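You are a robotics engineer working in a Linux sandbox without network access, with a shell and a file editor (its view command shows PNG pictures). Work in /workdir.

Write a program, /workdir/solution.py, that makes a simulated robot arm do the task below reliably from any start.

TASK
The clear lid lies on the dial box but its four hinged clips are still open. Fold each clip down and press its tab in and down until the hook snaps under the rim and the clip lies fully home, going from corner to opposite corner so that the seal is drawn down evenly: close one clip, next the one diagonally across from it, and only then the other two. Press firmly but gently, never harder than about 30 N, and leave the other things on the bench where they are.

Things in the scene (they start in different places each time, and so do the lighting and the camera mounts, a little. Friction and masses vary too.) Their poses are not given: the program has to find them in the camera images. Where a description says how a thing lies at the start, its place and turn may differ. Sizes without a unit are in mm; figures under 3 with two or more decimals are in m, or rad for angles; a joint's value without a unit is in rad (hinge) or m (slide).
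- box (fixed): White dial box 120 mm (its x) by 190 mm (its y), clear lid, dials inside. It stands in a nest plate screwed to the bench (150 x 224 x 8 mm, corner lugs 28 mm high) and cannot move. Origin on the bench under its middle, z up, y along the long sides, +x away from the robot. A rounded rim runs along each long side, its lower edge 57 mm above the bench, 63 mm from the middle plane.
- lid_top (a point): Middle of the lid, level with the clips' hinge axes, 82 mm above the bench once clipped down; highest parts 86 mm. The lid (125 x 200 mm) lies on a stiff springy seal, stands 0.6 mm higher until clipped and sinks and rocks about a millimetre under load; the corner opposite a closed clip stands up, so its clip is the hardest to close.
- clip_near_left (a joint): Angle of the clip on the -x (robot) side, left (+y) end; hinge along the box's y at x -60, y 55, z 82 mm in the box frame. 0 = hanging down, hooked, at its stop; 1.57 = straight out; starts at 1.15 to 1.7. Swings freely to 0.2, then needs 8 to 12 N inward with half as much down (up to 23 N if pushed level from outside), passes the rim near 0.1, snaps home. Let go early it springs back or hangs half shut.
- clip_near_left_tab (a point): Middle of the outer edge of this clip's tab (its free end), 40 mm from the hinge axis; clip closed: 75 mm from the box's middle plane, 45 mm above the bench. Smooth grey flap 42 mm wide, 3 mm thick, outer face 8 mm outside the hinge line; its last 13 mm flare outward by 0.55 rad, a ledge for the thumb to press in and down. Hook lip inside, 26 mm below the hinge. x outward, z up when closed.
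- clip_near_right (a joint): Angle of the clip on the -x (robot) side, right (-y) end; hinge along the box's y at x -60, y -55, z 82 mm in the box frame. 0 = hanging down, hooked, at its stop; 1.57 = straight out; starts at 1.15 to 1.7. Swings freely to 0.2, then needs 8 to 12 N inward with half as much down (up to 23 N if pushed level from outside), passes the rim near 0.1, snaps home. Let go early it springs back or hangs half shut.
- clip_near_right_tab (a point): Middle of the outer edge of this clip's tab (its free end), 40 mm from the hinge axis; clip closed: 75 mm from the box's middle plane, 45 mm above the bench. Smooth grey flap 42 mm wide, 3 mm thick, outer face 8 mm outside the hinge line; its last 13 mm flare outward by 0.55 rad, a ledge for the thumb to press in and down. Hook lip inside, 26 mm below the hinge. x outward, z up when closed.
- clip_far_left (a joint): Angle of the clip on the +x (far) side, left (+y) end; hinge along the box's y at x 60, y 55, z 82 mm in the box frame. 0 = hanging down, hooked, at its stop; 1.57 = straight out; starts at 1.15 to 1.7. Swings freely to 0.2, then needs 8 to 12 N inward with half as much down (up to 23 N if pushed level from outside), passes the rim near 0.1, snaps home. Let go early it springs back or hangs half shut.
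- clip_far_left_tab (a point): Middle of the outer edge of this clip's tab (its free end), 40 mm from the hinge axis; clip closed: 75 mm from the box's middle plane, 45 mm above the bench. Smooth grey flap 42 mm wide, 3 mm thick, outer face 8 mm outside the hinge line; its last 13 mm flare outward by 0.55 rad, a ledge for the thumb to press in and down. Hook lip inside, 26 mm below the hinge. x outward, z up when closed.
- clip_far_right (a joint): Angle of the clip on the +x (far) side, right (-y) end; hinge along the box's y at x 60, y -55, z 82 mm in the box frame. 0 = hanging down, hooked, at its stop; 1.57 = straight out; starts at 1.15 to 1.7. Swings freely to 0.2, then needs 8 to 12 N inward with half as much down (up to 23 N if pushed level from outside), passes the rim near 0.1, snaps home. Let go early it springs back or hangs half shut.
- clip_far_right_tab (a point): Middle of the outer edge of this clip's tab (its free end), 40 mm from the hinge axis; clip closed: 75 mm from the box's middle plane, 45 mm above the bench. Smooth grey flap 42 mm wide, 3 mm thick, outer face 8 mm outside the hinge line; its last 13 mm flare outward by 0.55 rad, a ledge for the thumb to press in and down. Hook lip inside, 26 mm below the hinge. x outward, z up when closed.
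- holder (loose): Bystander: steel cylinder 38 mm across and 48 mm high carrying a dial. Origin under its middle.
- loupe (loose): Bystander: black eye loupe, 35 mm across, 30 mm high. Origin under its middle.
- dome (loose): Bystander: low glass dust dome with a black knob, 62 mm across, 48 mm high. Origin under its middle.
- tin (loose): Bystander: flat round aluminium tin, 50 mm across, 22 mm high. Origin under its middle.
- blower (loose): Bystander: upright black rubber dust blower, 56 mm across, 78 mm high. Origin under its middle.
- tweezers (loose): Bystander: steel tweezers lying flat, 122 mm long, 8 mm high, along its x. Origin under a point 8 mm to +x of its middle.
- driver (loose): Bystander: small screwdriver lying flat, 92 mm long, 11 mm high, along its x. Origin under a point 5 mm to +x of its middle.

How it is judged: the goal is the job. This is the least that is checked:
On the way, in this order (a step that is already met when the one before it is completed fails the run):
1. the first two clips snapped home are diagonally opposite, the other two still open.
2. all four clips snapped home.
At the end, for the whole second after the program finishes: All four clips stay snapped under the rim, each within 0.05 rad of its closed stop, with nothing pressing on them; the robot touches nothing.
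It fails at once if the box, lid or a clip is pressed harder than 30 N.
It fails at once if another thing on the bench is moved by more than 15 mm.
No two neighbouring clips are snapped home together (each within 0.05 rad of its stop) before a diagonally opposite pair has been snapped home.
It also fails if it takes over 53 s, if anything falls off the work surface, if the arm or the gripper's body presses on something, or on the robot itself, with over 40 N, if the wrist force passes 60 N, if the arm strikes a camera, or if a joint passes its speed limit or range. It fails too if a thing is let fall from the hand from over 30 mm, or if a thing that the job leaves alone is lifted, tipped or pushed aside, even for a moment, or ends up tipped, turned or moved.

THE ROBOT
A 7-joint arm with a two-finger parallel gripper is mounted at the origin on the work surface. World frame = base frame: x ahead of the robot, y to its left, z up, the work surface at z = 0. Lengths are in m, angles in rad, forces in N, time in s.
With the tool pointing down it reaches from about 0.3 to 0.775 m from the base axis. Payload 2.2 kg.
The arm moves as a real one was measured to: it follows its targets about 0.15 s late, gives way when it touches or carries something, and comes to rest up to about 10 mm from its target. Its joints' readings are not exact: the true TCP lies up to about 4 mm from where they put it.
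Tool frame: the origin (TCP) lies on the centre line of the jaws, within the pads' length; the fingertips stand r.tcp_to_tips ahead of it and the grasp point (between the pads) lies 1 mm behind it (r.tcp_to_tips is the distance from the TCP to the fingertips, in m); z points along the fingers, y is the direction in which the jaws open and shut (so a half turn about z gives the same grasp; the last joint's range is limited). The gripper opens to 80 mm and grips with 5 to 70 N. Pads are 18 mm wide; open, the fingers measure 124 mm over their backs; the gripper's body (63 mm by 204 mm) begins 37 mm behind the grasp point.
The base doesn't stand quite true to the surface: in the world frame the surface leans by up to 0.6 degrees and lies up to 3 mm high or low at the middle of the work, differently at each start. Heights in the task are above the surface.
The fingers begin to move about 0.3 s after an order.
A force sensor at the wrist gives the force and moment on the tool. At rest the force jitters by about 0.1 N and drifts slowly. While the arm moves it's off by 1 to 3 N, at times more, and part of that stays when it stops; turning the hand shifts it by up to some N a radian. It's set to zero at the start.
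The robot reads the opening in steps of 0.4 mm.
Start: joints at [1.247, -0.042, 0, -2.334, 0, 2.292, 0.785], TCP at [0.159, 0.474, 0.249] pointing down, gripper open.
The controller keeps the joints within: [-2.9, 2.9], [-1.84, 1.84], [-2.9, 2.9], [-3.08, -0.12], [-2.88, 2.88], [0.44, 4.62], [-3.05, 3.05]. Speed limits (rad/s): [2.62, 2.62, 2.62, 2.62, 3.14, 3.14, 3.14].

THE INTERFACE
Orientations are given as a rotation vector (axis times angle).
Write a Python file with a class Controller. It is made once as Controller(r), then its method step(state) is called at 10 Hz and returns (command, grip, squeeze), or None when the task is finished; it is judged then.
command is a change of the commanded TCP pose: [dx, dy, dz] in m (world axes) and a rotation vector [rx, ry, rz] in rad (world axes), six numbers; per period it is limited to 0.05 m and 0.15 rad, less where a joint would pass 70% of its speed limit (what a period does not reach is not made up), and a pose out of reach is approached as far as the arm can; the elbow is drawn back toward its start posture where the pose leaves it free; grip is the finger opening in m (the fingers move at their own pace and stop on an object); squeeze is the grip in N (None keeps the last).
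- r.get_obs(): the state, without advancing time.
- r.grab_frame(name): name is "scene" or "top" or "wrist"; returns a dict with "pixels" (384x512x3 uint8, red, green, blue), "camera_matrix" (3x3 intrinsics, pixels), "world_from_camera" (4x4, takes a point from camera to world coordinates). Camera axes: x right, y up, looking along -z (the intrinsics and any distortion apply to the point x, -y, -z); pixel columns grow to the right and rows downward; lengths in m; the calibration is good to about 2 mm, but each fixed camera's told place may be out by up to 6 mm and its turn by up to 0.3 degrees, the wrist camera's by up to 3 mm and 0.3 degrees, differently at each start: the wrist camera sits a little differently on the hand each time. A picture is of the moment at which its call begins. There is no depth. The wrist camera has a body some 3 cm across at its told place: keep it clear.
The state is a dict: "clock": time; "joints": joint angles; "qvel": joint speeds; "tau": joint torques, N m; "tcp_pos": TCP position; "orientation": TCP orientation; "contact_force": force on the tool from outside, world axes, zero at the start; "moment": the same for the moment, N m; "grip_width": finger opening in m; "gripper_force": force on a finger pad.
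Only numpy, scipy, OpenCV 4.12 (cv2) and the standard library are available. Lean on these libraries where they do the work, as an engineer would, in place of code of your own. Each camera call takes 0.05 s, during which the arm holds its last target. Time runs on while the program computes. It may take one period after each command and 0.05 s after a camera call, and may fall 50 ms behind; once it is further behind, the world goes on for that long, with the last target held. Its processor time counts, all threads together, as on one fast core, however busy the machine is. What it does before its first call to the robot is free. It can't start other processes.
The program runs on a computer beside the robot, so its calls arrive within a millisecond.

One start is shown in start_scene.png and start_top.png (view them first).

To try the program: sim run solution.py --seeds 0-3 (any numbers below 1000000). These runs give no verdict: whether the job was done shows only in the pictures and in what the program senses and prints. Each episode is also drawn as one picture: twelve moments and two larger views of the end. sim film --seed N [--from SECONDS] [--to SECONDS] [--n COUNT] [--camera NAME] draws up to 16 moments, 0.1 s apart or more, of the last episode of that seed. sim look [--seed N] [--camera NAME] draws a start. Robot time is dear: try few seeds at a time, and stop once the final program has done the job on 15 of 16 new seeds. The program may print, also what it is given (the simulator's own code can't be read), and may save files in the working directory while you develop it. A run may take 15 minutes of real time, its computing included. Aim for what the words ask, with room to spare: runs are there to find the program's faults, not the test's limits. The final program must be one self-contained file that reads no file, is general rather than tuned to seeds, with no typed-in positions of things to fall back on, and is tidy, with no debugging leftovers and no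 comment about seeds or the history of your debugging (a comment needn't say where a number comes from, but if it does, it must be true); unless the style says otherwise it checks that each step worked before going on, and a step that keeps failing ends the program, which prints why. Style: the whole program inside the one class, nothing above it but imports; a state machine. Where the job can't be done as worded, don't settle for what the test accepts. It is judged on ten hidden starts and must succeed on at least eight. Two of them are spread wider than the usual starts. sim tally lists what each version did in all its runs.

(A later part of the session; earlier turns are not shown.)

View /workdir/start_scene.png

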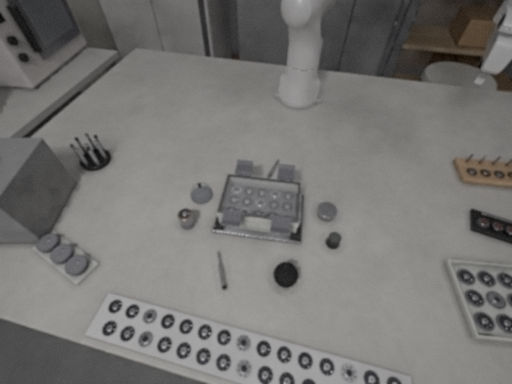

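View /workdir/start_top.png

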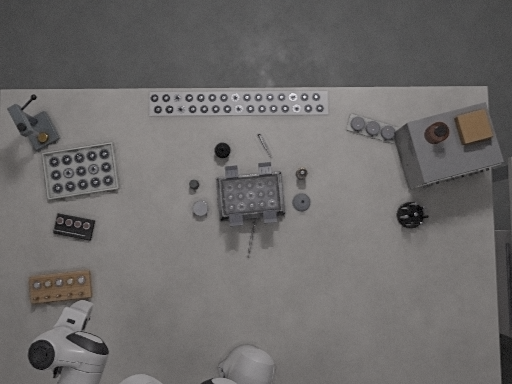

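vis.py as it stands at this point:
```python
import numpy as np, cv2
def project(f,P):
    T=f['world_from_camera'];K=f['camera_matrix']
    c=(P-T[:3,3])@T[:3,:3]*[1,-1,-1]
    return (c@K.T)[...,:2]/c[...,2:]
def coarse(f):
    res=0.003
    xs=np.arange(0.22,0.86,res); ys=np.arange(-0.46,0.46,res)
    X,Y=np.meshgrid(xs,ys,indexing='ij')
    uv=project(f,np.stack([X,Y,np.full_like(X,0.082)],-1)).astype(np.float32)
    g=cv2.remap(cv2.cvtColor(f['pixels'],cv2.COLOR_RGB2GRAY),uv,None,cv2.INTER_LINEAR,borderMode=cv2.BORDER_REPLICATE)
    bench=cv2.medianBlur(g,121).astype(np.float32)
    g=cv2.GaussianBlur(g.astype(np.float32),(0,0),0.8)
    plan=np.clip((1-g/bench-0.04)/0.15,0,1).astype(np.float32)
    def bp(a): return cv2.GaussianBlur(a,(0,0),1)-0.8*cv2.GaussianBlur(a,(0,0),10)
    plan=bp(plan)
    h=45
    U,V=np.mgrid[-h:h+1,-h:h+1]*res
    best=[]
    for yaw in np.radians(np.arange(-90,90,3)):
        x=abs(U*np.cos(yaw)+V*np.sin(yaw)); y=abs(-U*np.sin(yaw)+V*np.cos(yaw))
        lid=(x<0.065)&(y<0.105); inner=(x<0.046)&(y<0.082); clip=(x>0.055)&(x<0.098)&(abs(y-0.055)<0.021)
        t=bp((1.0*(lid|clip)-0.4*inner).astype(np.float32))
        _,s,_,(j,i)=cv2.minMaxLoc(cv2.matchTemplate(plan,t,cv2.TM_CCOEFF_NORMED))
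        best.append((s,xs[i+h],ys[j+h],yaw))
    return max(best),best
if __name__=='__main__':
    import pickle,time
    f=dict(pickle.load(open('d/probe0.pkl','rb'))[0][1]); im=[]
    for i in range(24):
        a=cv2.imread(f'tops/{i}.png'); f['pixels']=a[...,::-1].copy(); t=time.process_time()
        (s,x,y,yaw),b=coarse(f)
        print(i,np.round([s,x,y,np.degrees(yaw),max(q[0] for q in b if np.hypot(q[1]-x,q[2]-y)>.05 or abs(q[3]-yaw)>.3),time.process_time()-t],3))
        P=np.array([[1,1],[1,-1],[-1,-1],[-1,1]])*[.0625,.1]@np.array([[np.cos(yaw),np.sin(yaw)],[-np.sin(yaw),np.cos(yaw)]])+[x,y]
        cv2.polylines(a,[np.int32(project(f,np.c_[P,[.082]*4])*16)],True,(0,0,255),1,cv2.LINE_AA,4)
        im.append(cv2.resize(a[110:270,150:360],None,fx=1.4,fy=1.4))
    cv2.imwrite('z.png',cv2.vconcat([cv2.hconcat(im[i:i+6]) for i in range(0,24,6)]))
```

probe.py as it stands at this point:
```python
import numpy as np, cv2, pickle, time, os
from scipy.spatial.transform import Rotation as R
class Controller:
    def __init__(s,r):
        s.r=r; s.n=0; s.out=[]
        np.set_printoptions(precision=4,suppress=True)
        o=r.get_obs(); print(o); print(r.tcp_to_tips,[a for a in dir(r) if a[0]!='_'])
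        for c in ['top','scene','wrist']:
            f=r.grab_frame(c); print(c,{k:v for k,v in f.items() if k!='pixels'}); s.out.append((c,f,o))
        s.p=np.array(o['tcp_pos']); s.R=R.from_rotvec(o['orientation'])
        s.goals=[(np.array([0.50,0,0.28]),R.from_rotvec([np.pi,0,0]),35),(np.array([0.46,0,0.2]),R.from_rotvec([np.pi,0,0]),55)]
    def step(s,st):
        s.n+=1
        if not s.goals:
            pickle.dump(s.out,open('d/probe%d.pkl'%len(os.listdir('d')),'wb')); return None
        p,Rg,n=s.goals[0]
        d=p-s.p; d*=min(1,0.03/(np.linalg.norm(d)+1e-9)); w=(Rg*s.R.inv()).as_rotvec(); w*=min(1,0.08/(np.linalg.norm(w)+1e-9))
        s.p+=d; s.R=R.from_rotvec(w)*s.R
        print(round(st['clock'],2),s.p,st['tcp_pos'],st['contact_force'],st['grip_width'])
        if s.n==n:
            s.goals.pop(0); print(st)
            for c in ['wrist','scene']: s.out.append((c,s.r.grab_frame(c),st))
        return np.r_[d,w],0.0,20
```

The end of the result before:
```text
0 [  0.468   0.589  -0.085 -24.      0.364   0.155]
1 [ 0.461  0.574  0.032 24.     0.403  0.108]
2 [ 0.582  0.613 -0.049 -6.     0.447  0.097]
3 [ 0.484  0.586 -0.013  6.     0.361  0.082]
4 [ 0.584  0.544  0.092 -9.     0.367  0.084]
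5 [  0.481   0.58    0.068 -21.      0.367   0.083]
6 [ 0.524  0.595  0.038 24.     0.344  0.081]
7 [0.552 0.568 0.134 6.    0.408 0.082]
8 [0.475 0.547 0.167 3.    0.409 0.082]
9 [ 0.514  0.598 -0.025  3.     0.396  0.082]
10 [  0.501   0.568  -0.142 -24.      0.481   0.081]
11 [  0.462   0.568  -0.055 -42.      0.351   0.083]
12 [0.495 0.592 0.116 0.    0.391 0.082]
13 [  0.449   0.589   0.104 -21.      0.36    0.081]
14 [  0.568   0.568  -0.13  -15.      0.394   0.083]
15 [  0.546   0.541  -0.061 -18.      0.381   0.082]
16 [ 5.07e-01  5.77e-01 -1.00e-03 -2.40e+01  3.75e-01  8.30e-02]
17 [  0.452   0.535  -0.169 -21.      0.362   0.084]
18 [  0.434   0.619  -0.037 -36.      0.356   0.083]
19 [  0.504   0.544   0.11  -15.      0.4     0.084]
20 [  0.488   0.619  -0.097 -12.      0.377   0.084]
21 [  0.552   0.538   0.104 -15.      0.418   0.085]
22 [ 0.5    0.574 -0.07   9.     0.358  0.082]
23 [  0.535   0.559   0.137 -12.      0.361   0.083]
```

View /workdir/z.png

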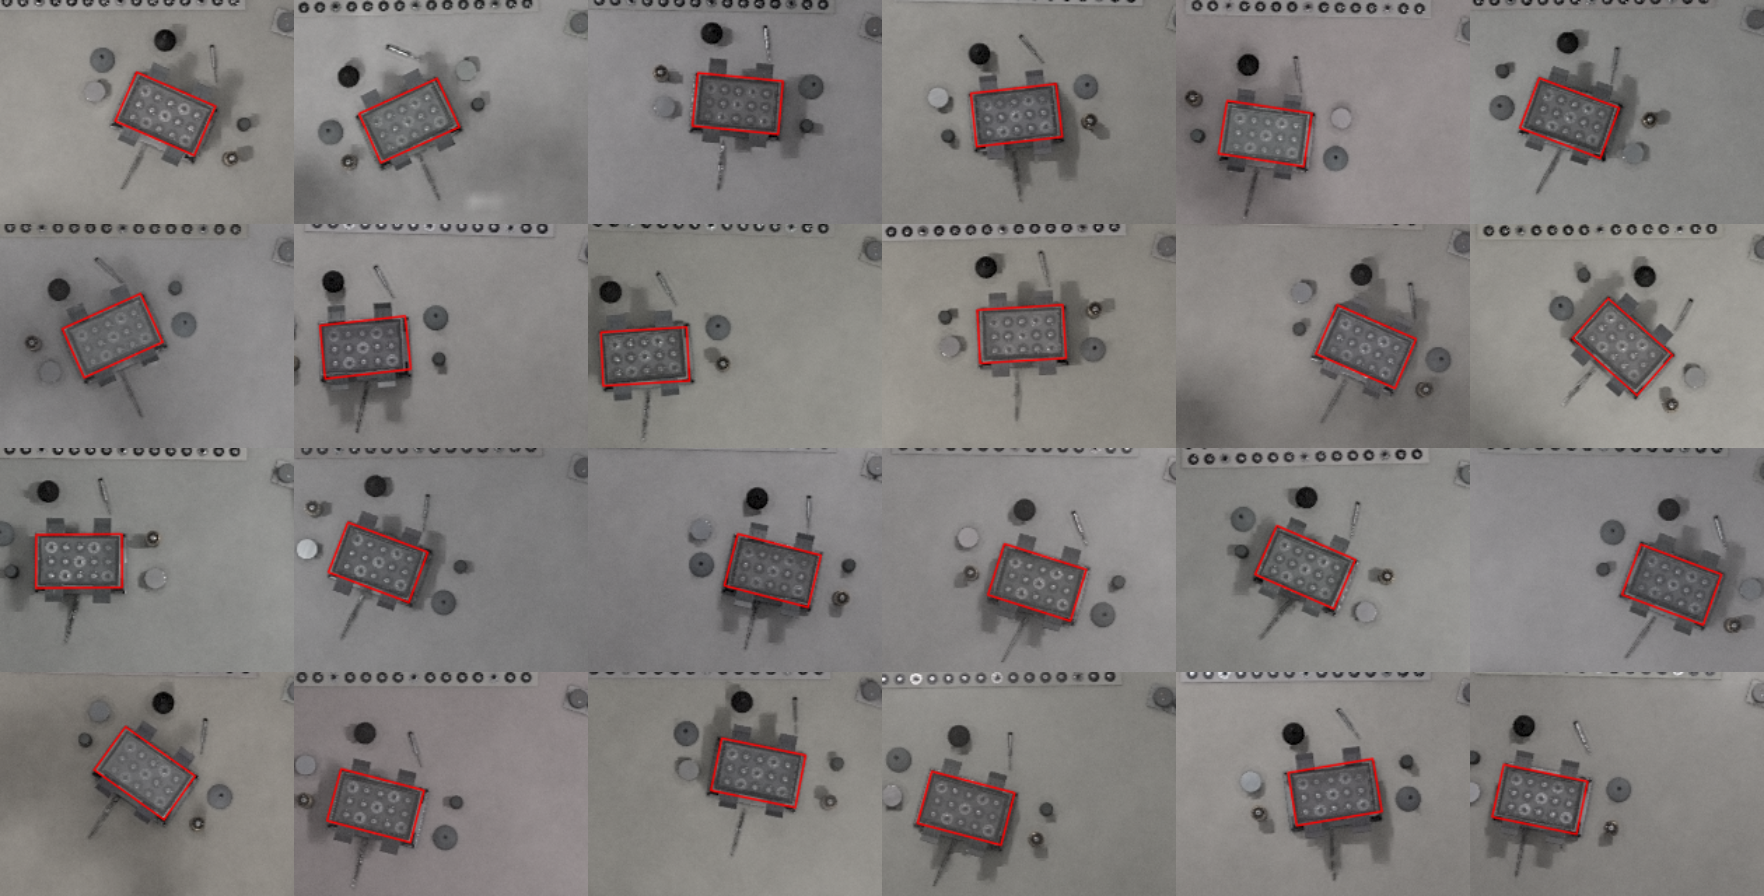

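```bash
cd /workdir; cat > probe.py <<'E'
import numpy as np, cv2, pickle, time, os
from scipy.spatial.transform import Rotation as R
exec(open('/workdir/vis.py').read().split("if __name__")[0])
class Controller:
    def __init__(s,r):
        s.r=r; s.out=[]
        np.set_printoptions(precision=4,suppress=True)
        o=r.get_obs()
        s.p=np.array(o['tcp_pos']); s.R=R.from_rotvec(o['orientation']); s.g=s.run(); s.st=o
    def move(s,p,Rg,n):
        p0,R0=s.p.copy(),s.R; w=(Rg*R0.inv()).as_rotvec()
        for i in range(1,n+1):
            u=i/n;u=u*u*(3-2*u)
            yield p0+(p-p0)*u,R.from_rotvec(w*u)*R0
    def snap(s,c): s.out.append((c,s.r.grab_frame(c),s.r.get_obs()))
    def run(s):
        s.snap('top'); (sc,x,y,yaw),_=coarse(s.out[0][1]); print(sc,x,y,yaw)
        Rg=R.from_rotvec([0,0,yaw])*R.from_rotvec([np.pi,0,0])
        yield from s.move(np.array([x,y,0.265]),Rg,24)
        for i in range(6): yield s.p,s.R
        s.snap('wrist')
        yield from s.move(np.array([x,y,0.108]),Rg,10)
        for i in range(4): yield s.p,s.R
        f0=s.st['contact_force']
        while 1:
            f=s.st['contact_force']-f0
            print(round(s.st['clock'],2),s.p,s.st['tcp_pos'],f,(R.from_rotvec(s.st['orientation'])*s.R.inv()).as_rotvec())
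            if f[2]>7 or s.p[2]<0.07: break
            yield s.p-[0,0,0.001],s.R
        for i in range(12):
            yield s.p+[0,0,0.001*(i>3)],s.R
            print(round(s.st['clock'],2),s.p,s.st['tcp_pos'],s.st['contact_force']-f0)
        pickle.dump(s.out,open('d/probe%d.pkl'%len(os.listdir('d'))+str(int(x*1e4+y*1e3)),'wb'))
    def step(s,st):
        s.st=st
        try: p,Rg=next(s.g)
        except StopIteration: return None
        d=np.r_[p-s.p,(Rg*s.R.inv()).as_rotvec()]; s.p,s.R=p,Rg
        return d,0.0,40
E
sim run probe.py --seeds 1-3; ls d
```

```text
seed 1: ran (9.87 s, 0.07 s of it while the program computed)
  peaks (forces smoothed over 0.04 s; joint_speed as a share of its limit): {'wrist_N': 11.69, 'joint_speed': 0.19}
  printed:
    0.4551298916339874 0.5710000000000003 0.053000000000000436 0.4188790204786391
    4.58 [0.571 0.053 0.108] [0.5669 0.0526 0.1072] [0. 0. 0.] [-0.0153  0.0159 -0.0094]
    4.67 [0.571 0.053 0.107] [0.5669 0.0529 0.1071] [-0.4934 -0.3861 -0.5337] [-0.0128  0.0163 -0.0099]
    4.78 [0.571 0.053 0.106] [0.5668 0.0532 0.1068] [-0.4526  0.1276 -0.141 ] [-0.0104  0.0167 -0.0103]
    4.88 [0.571 0.053 0.105] [0.5668 0.0535 0.1066] [-0.3044  0.2103 -0.0834] [-0.008   0.017  -0.0107]
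    4.97 [0.571 0.053 0.104] [0.5668 0.0537 0.1064] [-0.584  -0.2335 -0.0332] [-0.0056  0.0173 -0.0112]
    5.08 [0.571 0.053 0.103] [0.5667 0.0539 0.1063] [-0.5874  0.203  -0.2656] [-0.0034  0.0176 -0.0117]
    5.17 [0.571 0.053 0.102] [0.5667 0.0542 0.1061] [-0.5208 -0.0509 -0.17  ] [-0.0012  0.0179 -0.0121]
    5.28 [0.571 0.053 0.101] [0.5666 0.0544 0.1057] [-0.1271  0.0227 -0.0379] [ 0.0008  0.0181 -0.0126]
    5.38 [0.571 0.053 0.1  ] [0.5666 0.0545 0.1048] [-0.6257 -0.1269 -0.7828] [ 0.0025  0.0184 -0.013 ]
    5.47 [0.571 0.053 0.099] [0.5665 0.0546 0.1036] [-0.6506  0.0343 -0.3255] [ 0.0036  0.0186 -0.0129]
    5.58 [0.571 0.053 0.098] [0.5665 0.0546 0.1024] [-0.1883  0.0175 -0.3333] [ 0.004   0.0187 -0.0118]
    5.67 [0.571 0.053 0.097] [0.5664 0.0545 0.1014] [-0.2987  0.2406 -0.3455] [ 0.0041  0.0186 -0.0106]
    5.78 [0.571 0.053 0.096] [0.5664 0.0545 0.1005] [-0.7576  0.3979 -0.2684] [ 0.0043  0.0186 -0.0092]
    5.88 [0.571 0.053 0.095] [0.5664 0.0544 0.0995] [-0.6367 -0.1801 -0.3254] [ 0.0044  0.0186 -0.0079]
    5.97 [0.571 0.053 0.094] [0.5664 0.0544 0.0986] [-1.0011  0.0591 -0.3763] [ 0.0046  0.0186 -0.0066]
    6.08 [0.571 0.053 0.093] [0.5664 0.0544 0.0976] [-0.3852 -0.2546  0.1738] [ 0.0047  0.0186 -0.0053]
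    6.17 [0.571 0.053 0.092] [0.5663 0.0543 0.0965] [-0.7291  0.0635 -0.2137] [ 0.0048  0.0186 -0.0041]
    6.28 [0.571 0.053 0.091] [0.5663 0.0543 0.0956] [-0.5774  0.1233  0.1429] [ 0.0048  0.0186 -0.003 ]
    6.38 [0.571 0.053 0.09 ] [0.5662 0.0543 0.0946] [-0.92    0.4405 -0.2701] [ 0.0049  0.0186 -0.0019]
    6.47 [0.571 0.053 0.089] [0.5662 0.0542 0.0936] [-0.1237  0.0652 -0.4247] [ 0.005   0.0186 -0.0008]
    6.58 [0.571 0.053 0.088] [0.5662 0.0542 0.0926] [-0.8905  0.3407  0.1158] [0.0051 0.0185 0.0003]
    6.67 [0.571 0.053 0.087] [0.5661 0.0542 0.0916] [-0.532  -0.2084 -0.3429] [0.0051 0.0185 0.0013]
    6.78 [0.571 0.053 0.086] [0.5661 0.0541 0.0906] [-0.5587  0.1416 -0.2628] [0.0052 0.0185 0.0023]
    6.88 [0.571 0.053 0.085] [0.5661 0.0541 0.0899] [-2.5802  0.0923  3.7146] [0.0053 0.0183 0.0033]
    6.97 [0.571 0.053 0.084] [0.5661 0.0541 0.0898] [-2.8914 -0.0196  4.6452] [0.0054 0.0184 0.004 ]
    7.08 [0.571 0.053 0.083] [0.566  0.0541 0.0898] [-2.6937  0.0939  5.5784] [0.0054 0.0186 0.0043]
    7.17 [0.571 0.053 0.082] [0.566  0.0541 0.0897] [-2.6383  0.1011  6.0066] [0.0054 0.0187 0.0044]
    7.28 [0.571 0.053 0.081] [0.566  0.0541 0.0897] [-2.8812 -0.2393  6.5789] [0.0055 0.0187 0.0045]
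    7.38 [0.571 0.053 0.08 ] [0.566  0.0541 0.0897] [-3.2928  0.113   7.3174] [0.0055 0.0187 0.0044]
    7.47 [0.571 0.053 0.08 ] [0.566  0.0541 0.0896] [-3.3961 -0.0187  8.2821]
    7.58 [0.571 0.053 0.08 ] [0.566  0.0541 0.0896] [-3.575  -0.1802  8.6402]
    7.67 [0.571 0.053 0.08 ] [0.566  0.0541 0.0896] [-3.8715 -0.1157  9.1474]
    7.78 [0.571 0.053 0.08 ] [0.566  0.0541 0.0896] [-3.9817 -0.0397  9.596 ]
    7.88 [0.571 0.053 0.081] [0.566  0.0541 0.0895] [-4.1102 -0.1129  9.8815]
    7.97 [0.571 0.053 0.082] [0.566  0.0541 0.0895] [-4.2998 -0.1396 10.2833]
    8.07 [0.571 0.053 0.083] [0.566  0.0541 0.0895] [-4.5925 -0.1253 10.7729]
    8.18 [0.571 0.053 0.084] [0.566  0.0541 0.0896] [-4.6011  0.0778 10.0799]
    8.28 [0.571 0.053 0.085] [0.566  0.0541 0.0896] [-4.6666 -0.1105  8.8896]
    8.38 [0.571 0.053 0.086] [0.566  0.0541 0.0896] [-4.4584 -0.0508  8.1788]
    8.47 [0.571 0.053 0.087] [0.5661 0.0541 0.0897] [-4.0477 -0.1931  7.1692]
    8.57 [0.571 0.053 0.088] [0.5661 0.0541 0.0897] [-4.1439 -0.2789  6.3326]
seed 2: ran (9.77 s, 0.07 s of it while the program computed)
  peaks (forces smoothed over 0.04 s; joint_speed as a share of its limit): {'wrist_N': 11.46, 'joint_speed': 0.27}
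  printed:
    0.5745010375976562 0.6190000000000003 -0.04599999999999965 -0.10471975511965978
    4.58 [ 0.619 -0.046  0.108] [ 0.6145 -0.0456  0.107 ] [0. 0. 0.] [-0.0092  0.0188  0.0087]
    4.67 [ 0.619 -0.046  0.107] [ 0.6146 -0.0453  0.1068] [-0.2051 -0.5508  0.089 ] [-0.006   0.0184  0.0082]
    4.78 [ 0.619 -0.046  0.106] [ 0.6146 -0.0449  0.1065] [ 0.5123 -0.5168 -0.4943] [-0.0028  0.0181  0.0076]
    4.88 [ 0.619 -0.046  0.105] [ 0.6146 -0.0446  0.1062] [ 0.1642 -0.7844 -0.2778] [0.0003 0.0179 0.0071]
    4.97 [ 0.619 -0.046  0.104] [ 0.6146 -0.0443  0.1059] [-0.4489 -0.7395 -0.7587] [0.0034 0.0177 0.0065]
    5.08 [ 0.619 -0.046  0.103] [ 0.6146 -0.044   0.1056] [-0.2093 -0.3715 -0.4869] [0.0062 0.0176 0.006 ]
    5.17 [ 0.619 -0.046  0.102] [ 0.6146 -0.0439  0.1054] [-0.2989 -0.3509 -0.506 ] [0.0077 0.0177 0.0061]
    5.28 [ 0.619 -0.046  0.101] [ 0.6146 -0.0438  0.1052] [-0.1646 -0.6726 -0.1958] [0.0083 0.0179 0.0062]
    5.38 [ 0.619 -0.046  0.1  ] [ 0.6145 -0.0438  0.1046] [-0.2873 -0.0651 -0.4319] [0.0085 0.0181 0.0062]
    5.47 [ 0.619 -0.046  0.099] [ 0.6145 -0.0438  0.1036] [-0.0997 -0.6678 -0.3041] [0.0085 0.0183 0.0061]
    5.58 [ 0.619 -0.046  0.098] [ 0.6144 -0.0438  0.1024] [-0.5489 -0.2051 -0.1794] [0.0083 0.0184 0.0061]
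    5.67 [ 0.619 -0.046  0.097] [ 0.6144 -0.0438  0.1013] [-0.2036 -0.6437 -0.4838] [0.0081 0.0185 0.0062]
    5.78 [ 0.619 -0.046  0.096] [ 0.6144 -0.0438  0.1003] [-0.1436 -0.8189 -0.1705] [0.008  0.0185 0.0061]
    5.88 [ 0.619 -0.046  0.095] [ 0.6143 -0.0438  0.0993] [-0.0885 -0.7907 -0.1652] [0.0079 0.0185 0.0061]
    5.97 [ 0.619 -0.046  0.094] [ 0.6143 -0.0438  0.0984] [-0.3217 -0.3285 -0.3085] [0.0079 0.0185 0.0061]
    6.08 [ 0.619 -0.046  0.093] [ 0.6143 -0.0438  0.0974] [-0.4429 -0.6148  0.2075] [0.0077 0.0186 0.0062]
    6.17 [ 0.619 -0.046  0.092] [ 0.6142 -0.0438  0.0964] [-0.1669 -0.2621  0.014 ] [0.0076 0.0186 0.0061]
    6.28 [ 0.619 -0.046  0.091] [ 0.6142 -0.0438  0.0954] [-0.1458 -0.9151 -0.4515] [0.0075 0.0186 0.0061]
    6.38 [ 0.619 -0.046  0.09 ] [ 0.6142 -0.0439  0.0944] [-0.1468 -0.2749 -0.4783] [0.0074 0.0186 0.0061]
    6.47 [ 0.619 -0.046  0.089] [ 0.6141 -0.0439  0.0934] [-0.0653 -0.3155 -0.1676] [0.0073 0.0187 0.0061]
    6.58 [ 0.619 -0.046  0.088] [ 0.6141 -0.0439  0.0925] [ 0.0248 -0.8039 -0.8708] [0.0072 0.0186 0.0061]
    6.67 [ 0.619 -0.046  0.087] [ 0.614  -0.0439  0.0915] [-0.3603 -0.5133 -0.6406] [0.0072 0.0186 0.0061]
    6.78 [ 0.619 -0.046  0.086] [ 0.614  -0.0439  0.0905] [-0.1212 -0.1565 -0.5635] [0.0071 0.0187 0.0061]
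    6.88 [ 0.619 -0.046  0.085] [ 0.614  -0.0439  0.0896] [-2.1166 -0.5781  3.9279] [0.0069 0.0185 0.0061]
    6.97 [ 0.619 -0.046  0.084] [ 0.614  -0.0439  0.0896] [-1.9159 -0.4524  4.3119] [0.0069 0.0187 0.006 ]
    7.08 [ 0.619 -0.046  0.083] [ 0.6139 -0.0439  0.0895] [-1.8847 -0.0989  5.0493] [0.0068 0.0188 0.0059]
    7.17 [ 0.619 -0.046  0.082] [ 0.6139 -0.0439  0.0895] [-2.2137 -0.0005  5.8175] [0.0069 0.0188 0.0059]
    7.28 [ 0.619 -0.046  0.081] [ 0.6139 -0.0439  0.0895] [-2.6212 -0.4139  7.2038] [0.0069 0.0189 0.0059]
    7.38 [ 0.619 -0.046  0.081] [ 0.6139 -0.0439  0.0894] [-3.0645 -0.2092  7.5405]
    7.47 [ 0.619 -0.046  0.081] [ 0.6139 -0.0439  0.0894] [-3.6282 -0.3048  8.514 ]
    7.58 [ 0.619 -0.046  0.081] [ 0.6139 -0.0439  0.0893] [-3.4763 -0.0874  9.0143]
    7.67 [ 0.619 -0.046  0.081] [ 0.6139 -0.0439  0.0893] [-3.7995 -0.29    9.7491]
    7.78 [ 0.619 -0.046  0.082] [ 0.6139 -0.0439  0.0893] [-3.9226  0.044  10.2601]
    7.88 [ 0.619 -0.046  0.083] [ 0.6139 -0.0439  0.0893] [-4.5008 -0.2101  9.974 ]
    7.97 [ 0.619 -0.046  0.084] [ 0.6139 -0.0439  0.0894] [-4.1865 -0.1552  9.3645]
    8.07 [ 0.619 -0.046  0.085] [ 0.6139 -0.0439  0.0894] [-4.1105 -0.0776  8.5937]
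    8.18 [ 0.619 -0.046  0.086] [ 0.614  -0.0439  0.0894] [-3.8822 -0.2924  7.417 ]
    8.28 [ 0.619 -0.046  0.087] [ 0.614  -0.0439  0.0895] [-3.7068 -0.3601  6.6127]
    8.38 [ 0.619 -0.046  0.088] [ 0.614  -0.0439  0.0895] [-3.7695 -0.0637  5.6763]
    8.47 [ 0.619 -0.046  0.089] [ 0.614  -0.0439  0.0896] [-3.3144 -0.2126  4.908 ]
seed 3: ran (10.17 s, 0.07 s of it while the program computed)
  peaks (forces smoothed over 0.04 s; joint_speed as a share of its limit): {'wrist_N': 11.53, 'joint_speed': 0.2}
  printed:
    0.4792247414588928 0.5650000000000003 0.011000000000000398 0.15707963267948966
    4.58 [0.565 0.011 0.108] [0.5608 0.011  0.1072] [0. 0. 0.] [-0.0142  0.0172 -0.0093]
    4.67 [0.565 0.011 0.107] [0.5608 0.0113 0.107 ] [-0.2409 -0.2121  0.0796] [-0.0118  0.0175 -0.0097]
    4.78 [0.565 0.011 0.106] [0.5607 0.0116 0.1068] [-0.2209 -0.2736 -0.4182] [-0.0093  0.0178 -0.0101]
    4.88 [0.565 0.011 0.105] [0.5607 0.0119 0.1066] [ 0.122   0.205  -0.3563] [-0.0069  0.0178 -0.0106]
    4.97 [0.565 0.011 0.104] [0.5607 0.0122 0.1064] [-0.1523 -0.1103 -0.1513] [-0.0045  0.018  -0.0111]
    5.08 [0.565 0.011 0.103] [0.5606 0.0124 0.1062] [ 0.4081 -0.6632 -0.3072] [-0.0022  0.0181 -0.0116]
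    5.17 [0.565 0.011 0.102] [0.5606 0.0126 0.106 ] [-0.1017 -0.5681 -0.1672] [ 0.      0.0182 -0.0121]
    5.28 [0.565 0.011 0.101] [0.5606 0.0128 0.1056] [ 0.2493 -0.1513 -0.3099] [ 0.0021  0.0183 -0.0125]
    5.38 [0.565 0.011 0.1  ] [0.5606 0.013  0.1048] [ 0.1809 -0.3909 -0.3397] [ 0.0037  0.0184 -0.0129]
    5.47 [0.565 0.011 0.099] [0.5605 0.013  0.1036] [-0.1299 -0.2168 -0.6676] [ 0.0047  0.0185 -0.0126]
    5.58 [0.565 0.011 0.098] [0.5605 0.013  0.1024] [ 0.1759 -0.3824 -0.1131] [ 0.0051  0.0186 -0.0115]
    5.67 [0.565 0.011 0.097] [0.5604 0.013  0.1014] [ 0.3893 -0.4569  0.0185] [ 0.0053  0.0185 -0.0102]
    5.78 [0.565 0.011 0.096] [0.5604 0.0129 0.1004] [ 0.581  -0.4368 -0.261 ] [ 0.0054  0.0185 -0.0088]
    5.88 [0.565 0.011 0.095] [0.5604 0.0129 0.0995] [-0.0054  0.2258 -0.2656] [ 0.0056  0.0185 -0.0075]
    5.97 [0.565 0.011 0.094] [0.5604 0.0129 0.0985] [ 0.4724 -0.0574 -0.2234] [ 0.0057  0.0185 -0.0061]
    6.08 [0.565 0.011 0.093] [0.5603 0.0128 0.0975] [ 0.0775 -0.5307  0.0545] [ 0.0058  0.0185 -0.0048]
    6.17 [0.565 0.011 0.092] [0.5603 0.0128 0.0965] [-0.0375 -0.6049  0.0242] [ 0.0059  0.0184 -0.0036]
    6.28 [0.565 0.011 0.091] [0.5603 0.0128 0.0955] [ 0.0104 -0.1927 -0.4159] [ 0.006   0.0184 -0.0024]
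    6.38 [0.565 0.011 0.09 ] [0.5602 0.0127 0.0945] [-0.1075 -0.034  -0.5305] [ 0.006   0.0184 -0.0013]
    6.47 [0.565 0.011 0.089] [0.5602 0.0127 0.0936] [-0.1706 -0.5543 -0.0776] [ 0.0061  0.0184 -0.0002]
    6.58 [0.565 0.011 0.088] [0.5601 0.0127 0.0926] [ 0.0169 -0.0585  0.012 ] [0.0062 0.0184 0.0009]
    6.67 [0.565 0.011 0.087] [0.5601 0.0126 0.0916] [ 0.0002  0.0091 -0.013 ] [0.0063 0.0184 0.0019]
    6.78 [0.565 0.011 0.086] [0.56   0.0126 0.0906] [0.2148 0.1535 0.0055] [0.0063 0.0183 0.0029]
    6.88 [0.565 0.011 0.085] [0.56   0.0126 0.0896] [-0.2272 -0.2494 -0.2529] [0.0064 0.0183 0.0039]
    6.97 [0.565 0.011 0.084] [0.5599 0.0125 0.0886] [ 0.061   0.0269 -0.3831] [0.0064 0.0183 0.0048]
    7.08 [0.565 0.011 0.083] [0.5599 0.0125 0.0878] [-1.7938 -0.4534  3.9534] [0.0064 0.018  0.0052]
    7.17 [0.565 0.011 0.082] [0.5599 0.0125 0.0877] [-2.238  -0.3822  4.1936] [0.0063 0.0181 0.005 ]
    7.28 [0.565 0.011 0.081] [0.5599 0.0125 0.0877] [-2.1085 -0.1778  4.8192] [0.0063 0.0183 0.005 ]
    7.38 [0.565 0.011 0.08 ] [0.5599 0.0125 0.0877] [-2.45   -0.4125  5.8467] [0.0063 0.0183 0.0049]
    7.47 [0.565 0.011 0.079] [0.5599 0.0125 0.0876] [-2.3095 -0.2939  6.0676] [0.0063 0.0184 0.0049]
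    7.58 [0.565 0.011 0.078] [0.5599 0.0125 0.0876] [-2.6597 -0.3048  6.8013] [0.0064 0.0184 0.0049]
    7.67 [0.565 0.011 0.077] [0.5599 0.0125 0.0876] [-2.7601 -0.2987  7.5006] [0.0064 0.0184 0.0048]
    7.78 [0.565 0.011 0.077] [0.5599 0.0125 0.0875] [-2.8627 -0.7166  7.8972]
    7.88 [0.565 0.011 0.077] [0.5599 0.0125 0.0875] [-3.1043 -0.4216  8.7847]
    7.97 [0.565 0.011 0.077] [0.5598 0.0125 0.0875] [-3.3188 -0.1104  8.6919]
    8.07 [0.565 0.011 0.077] [0.5599 0.0125 0.0875] [-3.3865 -0.4205  9.4106]
    8.18 [0.565 0.011 0.078] [0.5599 0.0125 0.0875] [-3.6086 -0.3283  9.5948]
    8.28 [0.565 0.011 0.079] [0.5599 0.0125 0.0874] [-4.1233 -0.2795 10.0164]
    8.38 [0.565 0.011 0.08 ] [0.5598 0.0125 0.0874] [-4.1656 -0.2902 10.1775]
    8.47 [0.565 0.011 0.081] [0.5599 0.0125 0.0874] [-4.1699 -0.472  10.6945]
    8.57 [0.565 0.011 0.082] [0.5599 0.0125 0.0875] [-4.1047 -0.5112  9.9517]
    8.68 [0.565 0.011 0.083] [0.5599 0.0125 0.0875] [-4.0237 -0.1838  8.931 ]
    8.78 [0.565 0.011 0.084] [0.5599 0.0125 0.0875] [-4.0566 -0.1109  8.2252]
    8.88 [0.565 0.011 0.085] [0.5599 0.0125 0.0876] [-3.9494 -0.5651  7.39  ]
seed 1 drawn, picture: /workdir/pics/film_4_1.png
seed 2 drawn, picture: /workdir/pics/film_4_2.png
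seed 3 drawn, picture: /workdir/pics/film_4_3.png
3 run
probe0.pkl
probe1.pkl5763
probe2.pkl5661
probe3.pkl6144
```

```bash
cd /workdir; python3 -c "
import cv2,pickle,numpy as np,glob
im=[]
for p in sorted(glob.glob('d/probe[123]*')):
  o=pickle.load(open(p,'rb')); f=o[1][1]; print(f['camera_matrix'],f['world_from_camera'])
  im.append(cv2.resize(f['pixels'][:300,100:420,::-1],None,fx=3,fy=3,interpolation=cv2.INTER_CUBIC))
cv2.imwrite('z.png',cv2.vconcat([cv2.hconcat(im[:2]),cv2.hconcat([im[2],im[2]*0])]))"
```

View /workdir/z.png

View /workdir/pics/film_4_1.png

```text
[[308.36714507   0.         256.05693628]
 [  0.         308.36714507 188.39630914]
 [  0.           0.           1.        ]] [[ 0.40493453  0.87126223  0.27736284  0.62753236]
 [-0.91421188  0.38060841  0.13911822  0.09368914]
 [ 0.01564182 -0.30990217  0.95063977  0.34933197]
 [ 0.          0.          0.          1.        ]]
[[308.36714507   0.         256.05693628]
 [  0.         308.36714507 188.39630914]
 [  0.           0.           1.        ]] [[ 0.15755092  0.94020935  0.30196703  0.62977658]
 [-0.98742184  0.14588479  0.06095692  0.03536464]
 [ 0.01325987 -0.30777266  0.95136752  0.34944476]
 [ 0.          0.          0.          1.        ]]
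[[308.36714507   0.         256.05693628]
 [  0.         308.36714507 188.39630914]
 [  0.           0.           1.        ]] [[-0.0915725   0.94755283  0.30619947  0.68815332]
 [-0.99579731 -0.08759252 -0.02674437 -0.03879982]
 [ 0.00147908 -0.30736166  0.95159163  0.34876914]
 [ 0.          0.          0.          1.        ]]
```

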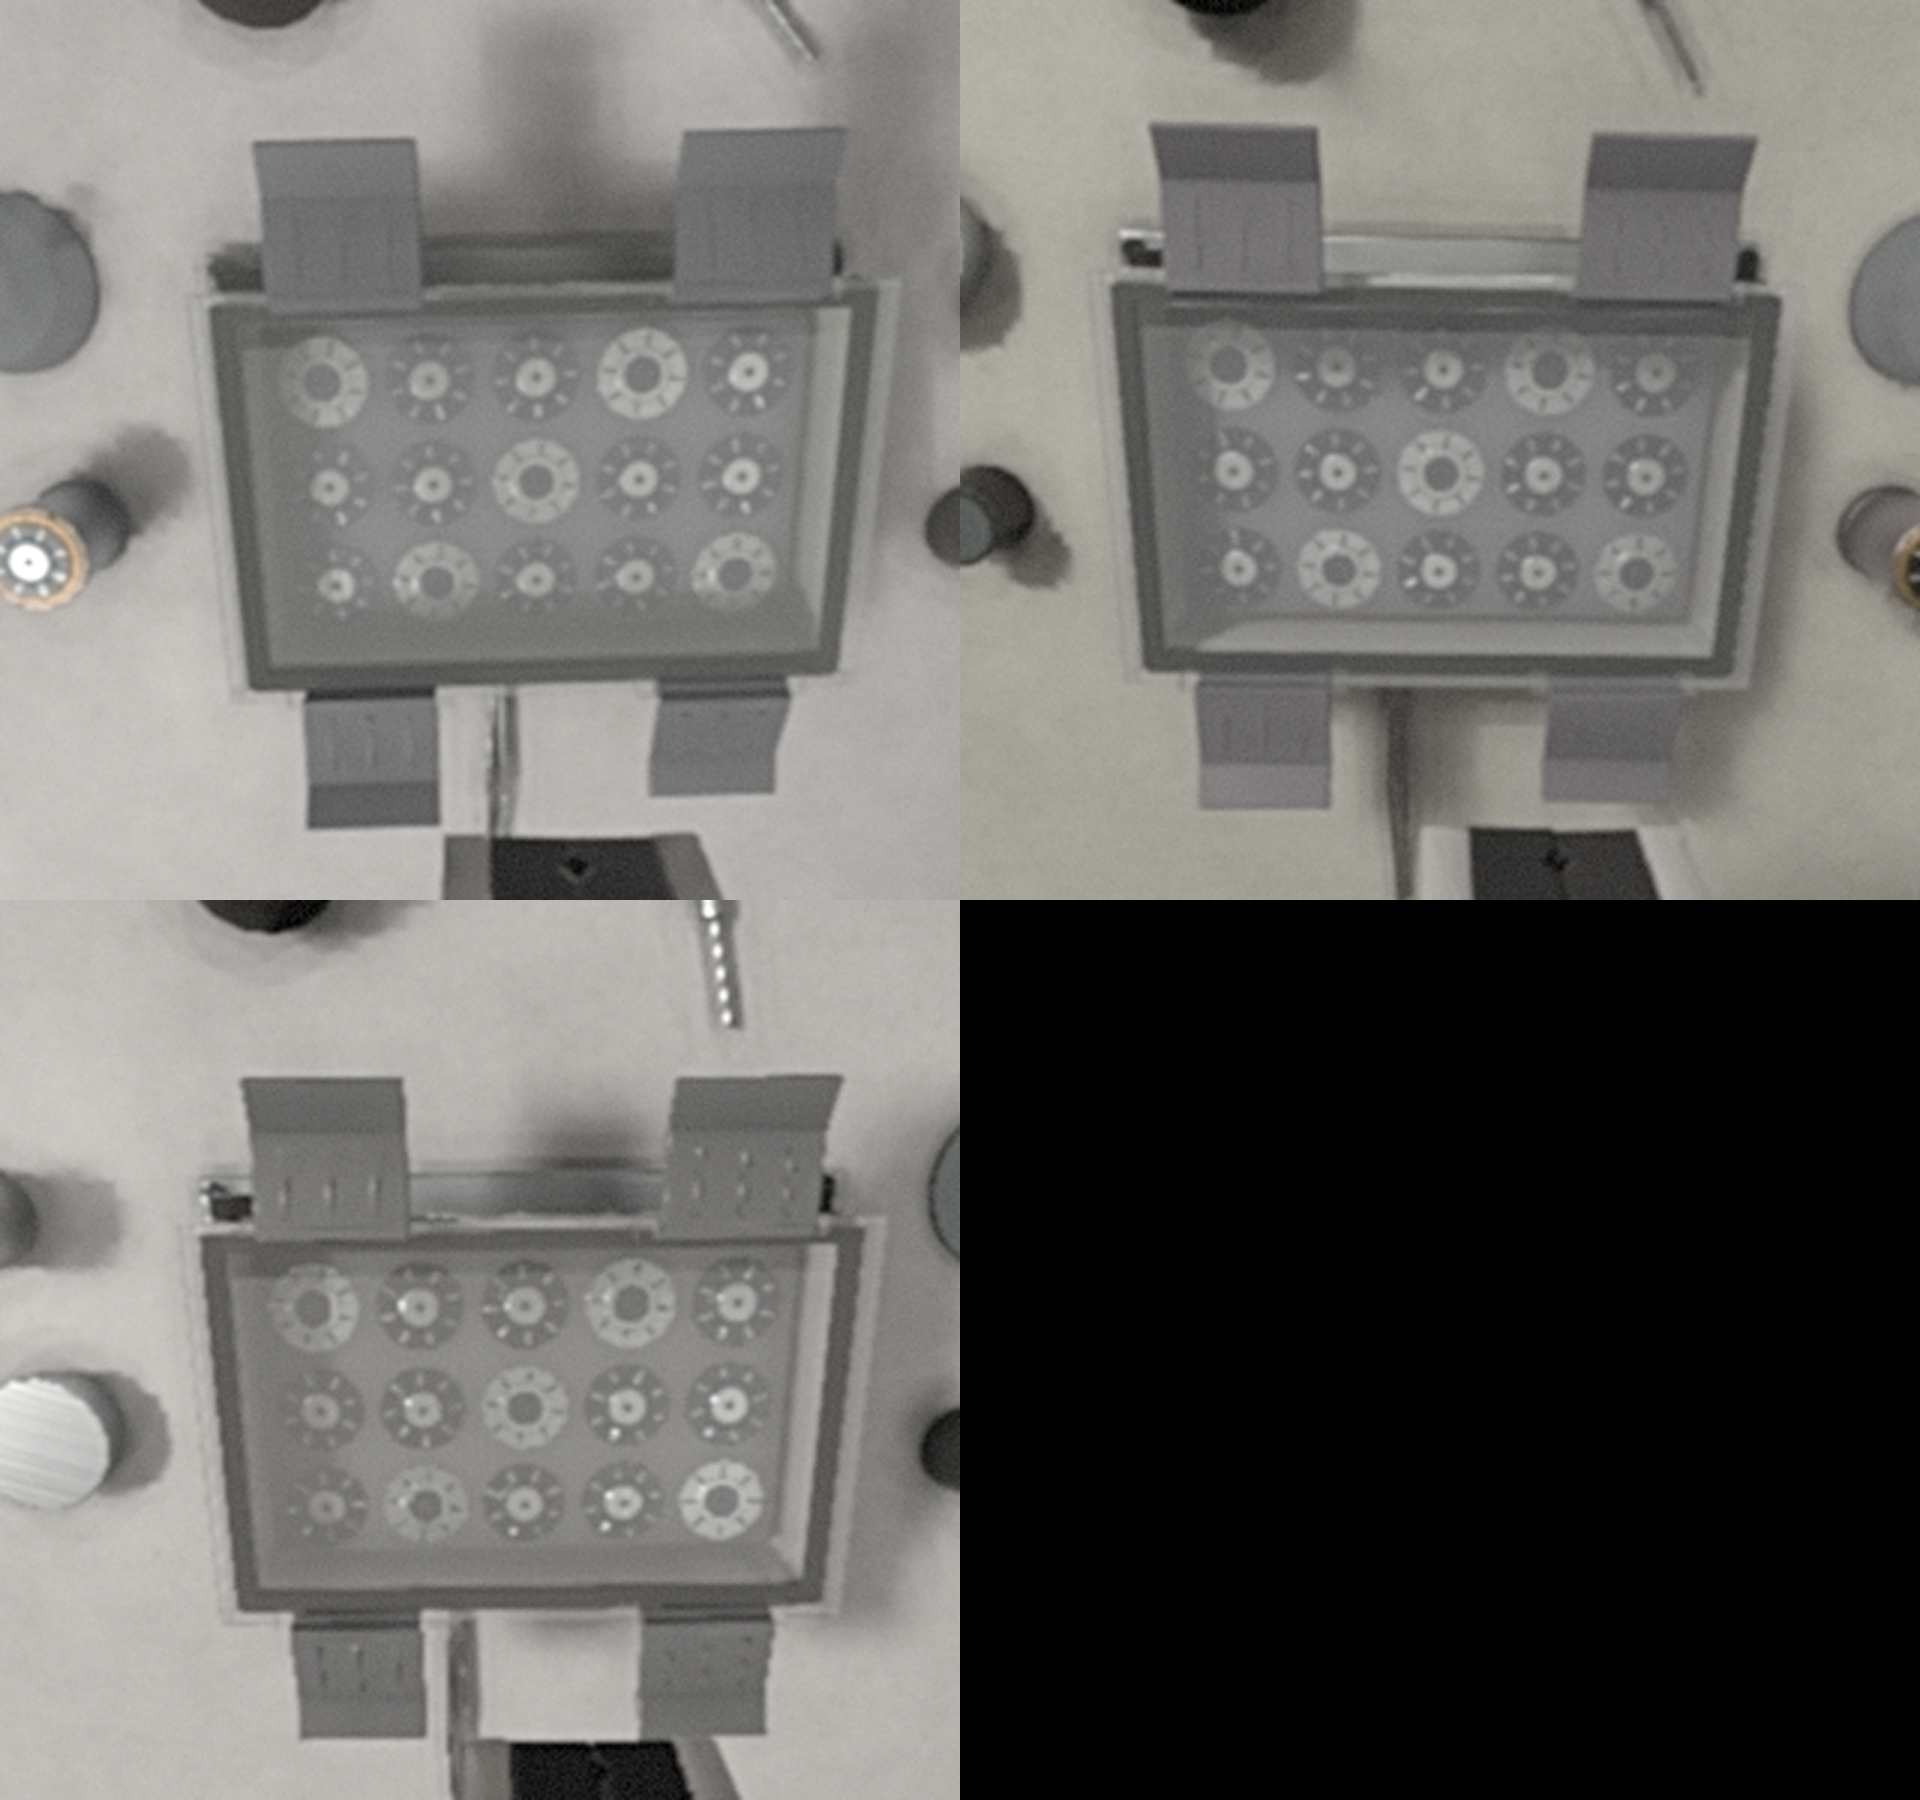

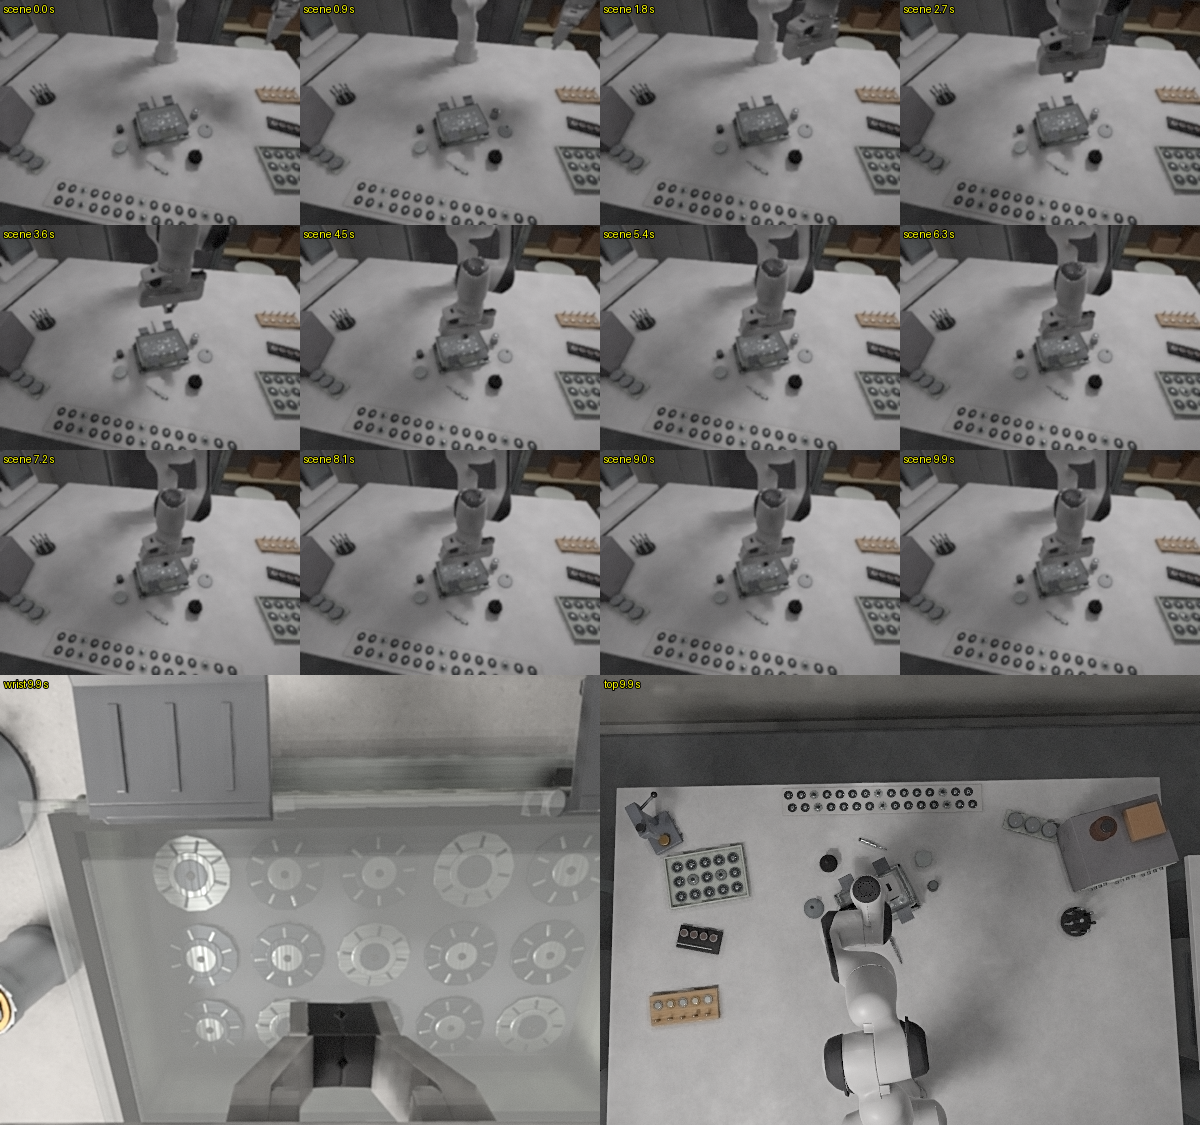

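```bash
cd /workdir; cat > fine.py <<'E'
import numpy as np, cv2, pickle, glob, time
from scipy import optimize, ndimage
from vis import *
def toworld(q,P):
    c,s=np.cos(q[3]),np.sin(q[3])
    return P@np.array([[c,s,0],[-s,c,0],[0,0,1]])+q[:3]
def fit(f,q0,hx=0.058,hy=0.093,z=0.078):
    g=np.log(cv2.cvtColor(f['pixels'],cv2.COLOR_RGB2GRAY)+10.)
    P=[];N=[]
    for s in(-1,1):
        for u in np.linspace(-.05,.05,20): P.append([u,s*hy,z]);N.append([0,s,0])
        for u in np.r_[np.linspace(-.028,.028,14),-.088,-.084,.084,.088]: P.append([s*hx,u,z]);N.append([s,0,0])
    P=np.array(P);N=np.array(N)
    offs=np.arange(-.02,.0201,.0005)
    uv=project(f,toworld(q0,P[:,None]+N[:,None]*offs[:,None]))
    return ndimage.map_coordinates(g,[uv[...,1],uv[...,0]],order=1),offs
im=[]
for p in sorted(glob.glob('d/probe[123]*')):
    o=pickle.load(open(p,'rb')); (s,x,y,yaw),_=coarse(o[0][1]); f=o[1][1]
    U,V=np.mgrid[.12:-.12:600j,.12:-.12:600j]
    uv=project(f,toworld(np.array([x,y,0,yaw]),np.stack([U,V,U*0+.078],-1))).astype(np.float32)
    a=cv2.remap(f['pixels'][...,::-1].copy(),uv,None,cv2.INTER_CUBIC)
    for k in range(-12,13,2):
        c=int(300+k*25); cv2.line(a,(c,290),(c,310),(0,0,255)); cv2.line(a,(290,c),(310,c),(0,0,255))
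    im.append(a)
    g=a[...,1].astype(float)
    for nm,pr in(('x',g[:,315:350].mean(1)),('y',g[315:345].mean(0))):
        d=np.gradient(ndimage.gaussian_filter1d(pr,1)); 
        print(nm,[(round((300-i)*.4,1),round(float(d[i]),1)) for i in range(1,599) if abs(d[i])>2 and abs(d[i])>=max(abs(d[i-1]),abs(d[i+1])) and abs(300-i)*.4>(45 if nm=='x' else 78)])
cv2.imwrite('z.png',cv2.hconcat(im))
E
python3 fine.py
```

View /workdir/z.png

```text
x [(76.4, -3.6), (72.8, 3.9), (63.6, 6.3), (60.0, -5.1), (55.2, 3.6), (47.6, 2.9), (-51.2, -4.8), (-59.6, 12.3), (-117.6, -22.3)]
y [(113.6, 5.6), (108.8, 2.7), (88.8, -2.6), (82.0, -13.0), (-87.6, -2.2), (-90.4, 3.6), (-100.0, -10.6), (-107.2, 7.9), (-113.2, -2.7)]
x [(79.2, -3.7), (76.4, -4.9), (74.8, 6.3), (66.0, 9.7), (62.0, -14.6), (57.2, 4.4), (55.6, -5.0), (50.0, 5.3), (-49.2, -12.0), (-56.8, 8.2), (-60.4, -7.7), (-66.0, 3.5), (-74.4, 3.9), (-113.2, -15.7)]
y [(119.2, 3.9), (100.8, -13.1), (93.6, 6.2), (-80.8, -10.7), (-88.0, 6.4), (-94.0, -5.5), (-114.4, -7.9)]
x [(81.6, -2.2), (77.6, -2.7), (71.2, -5.9), (68.0, 4.2), (55.6, 11.4), (52.0, -15.1), (46.4, 4.0), (-59.2, -7.6), (-67.6, 10.0), (-70.8, -3.5), (-74.0, 2.6), (-117.2, -29.6)]
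y [(117.2, 3.2), (115.2, 2.9), (104.4, 8.0), (95.6, -2.5), (88.8, -15.6), (82.0, 6.6), (-81.2, -3.7), (-84.4, 6.5), (-92.8, -14.2), (-99.6, 9.8), (-106.0, -4.2)]
```

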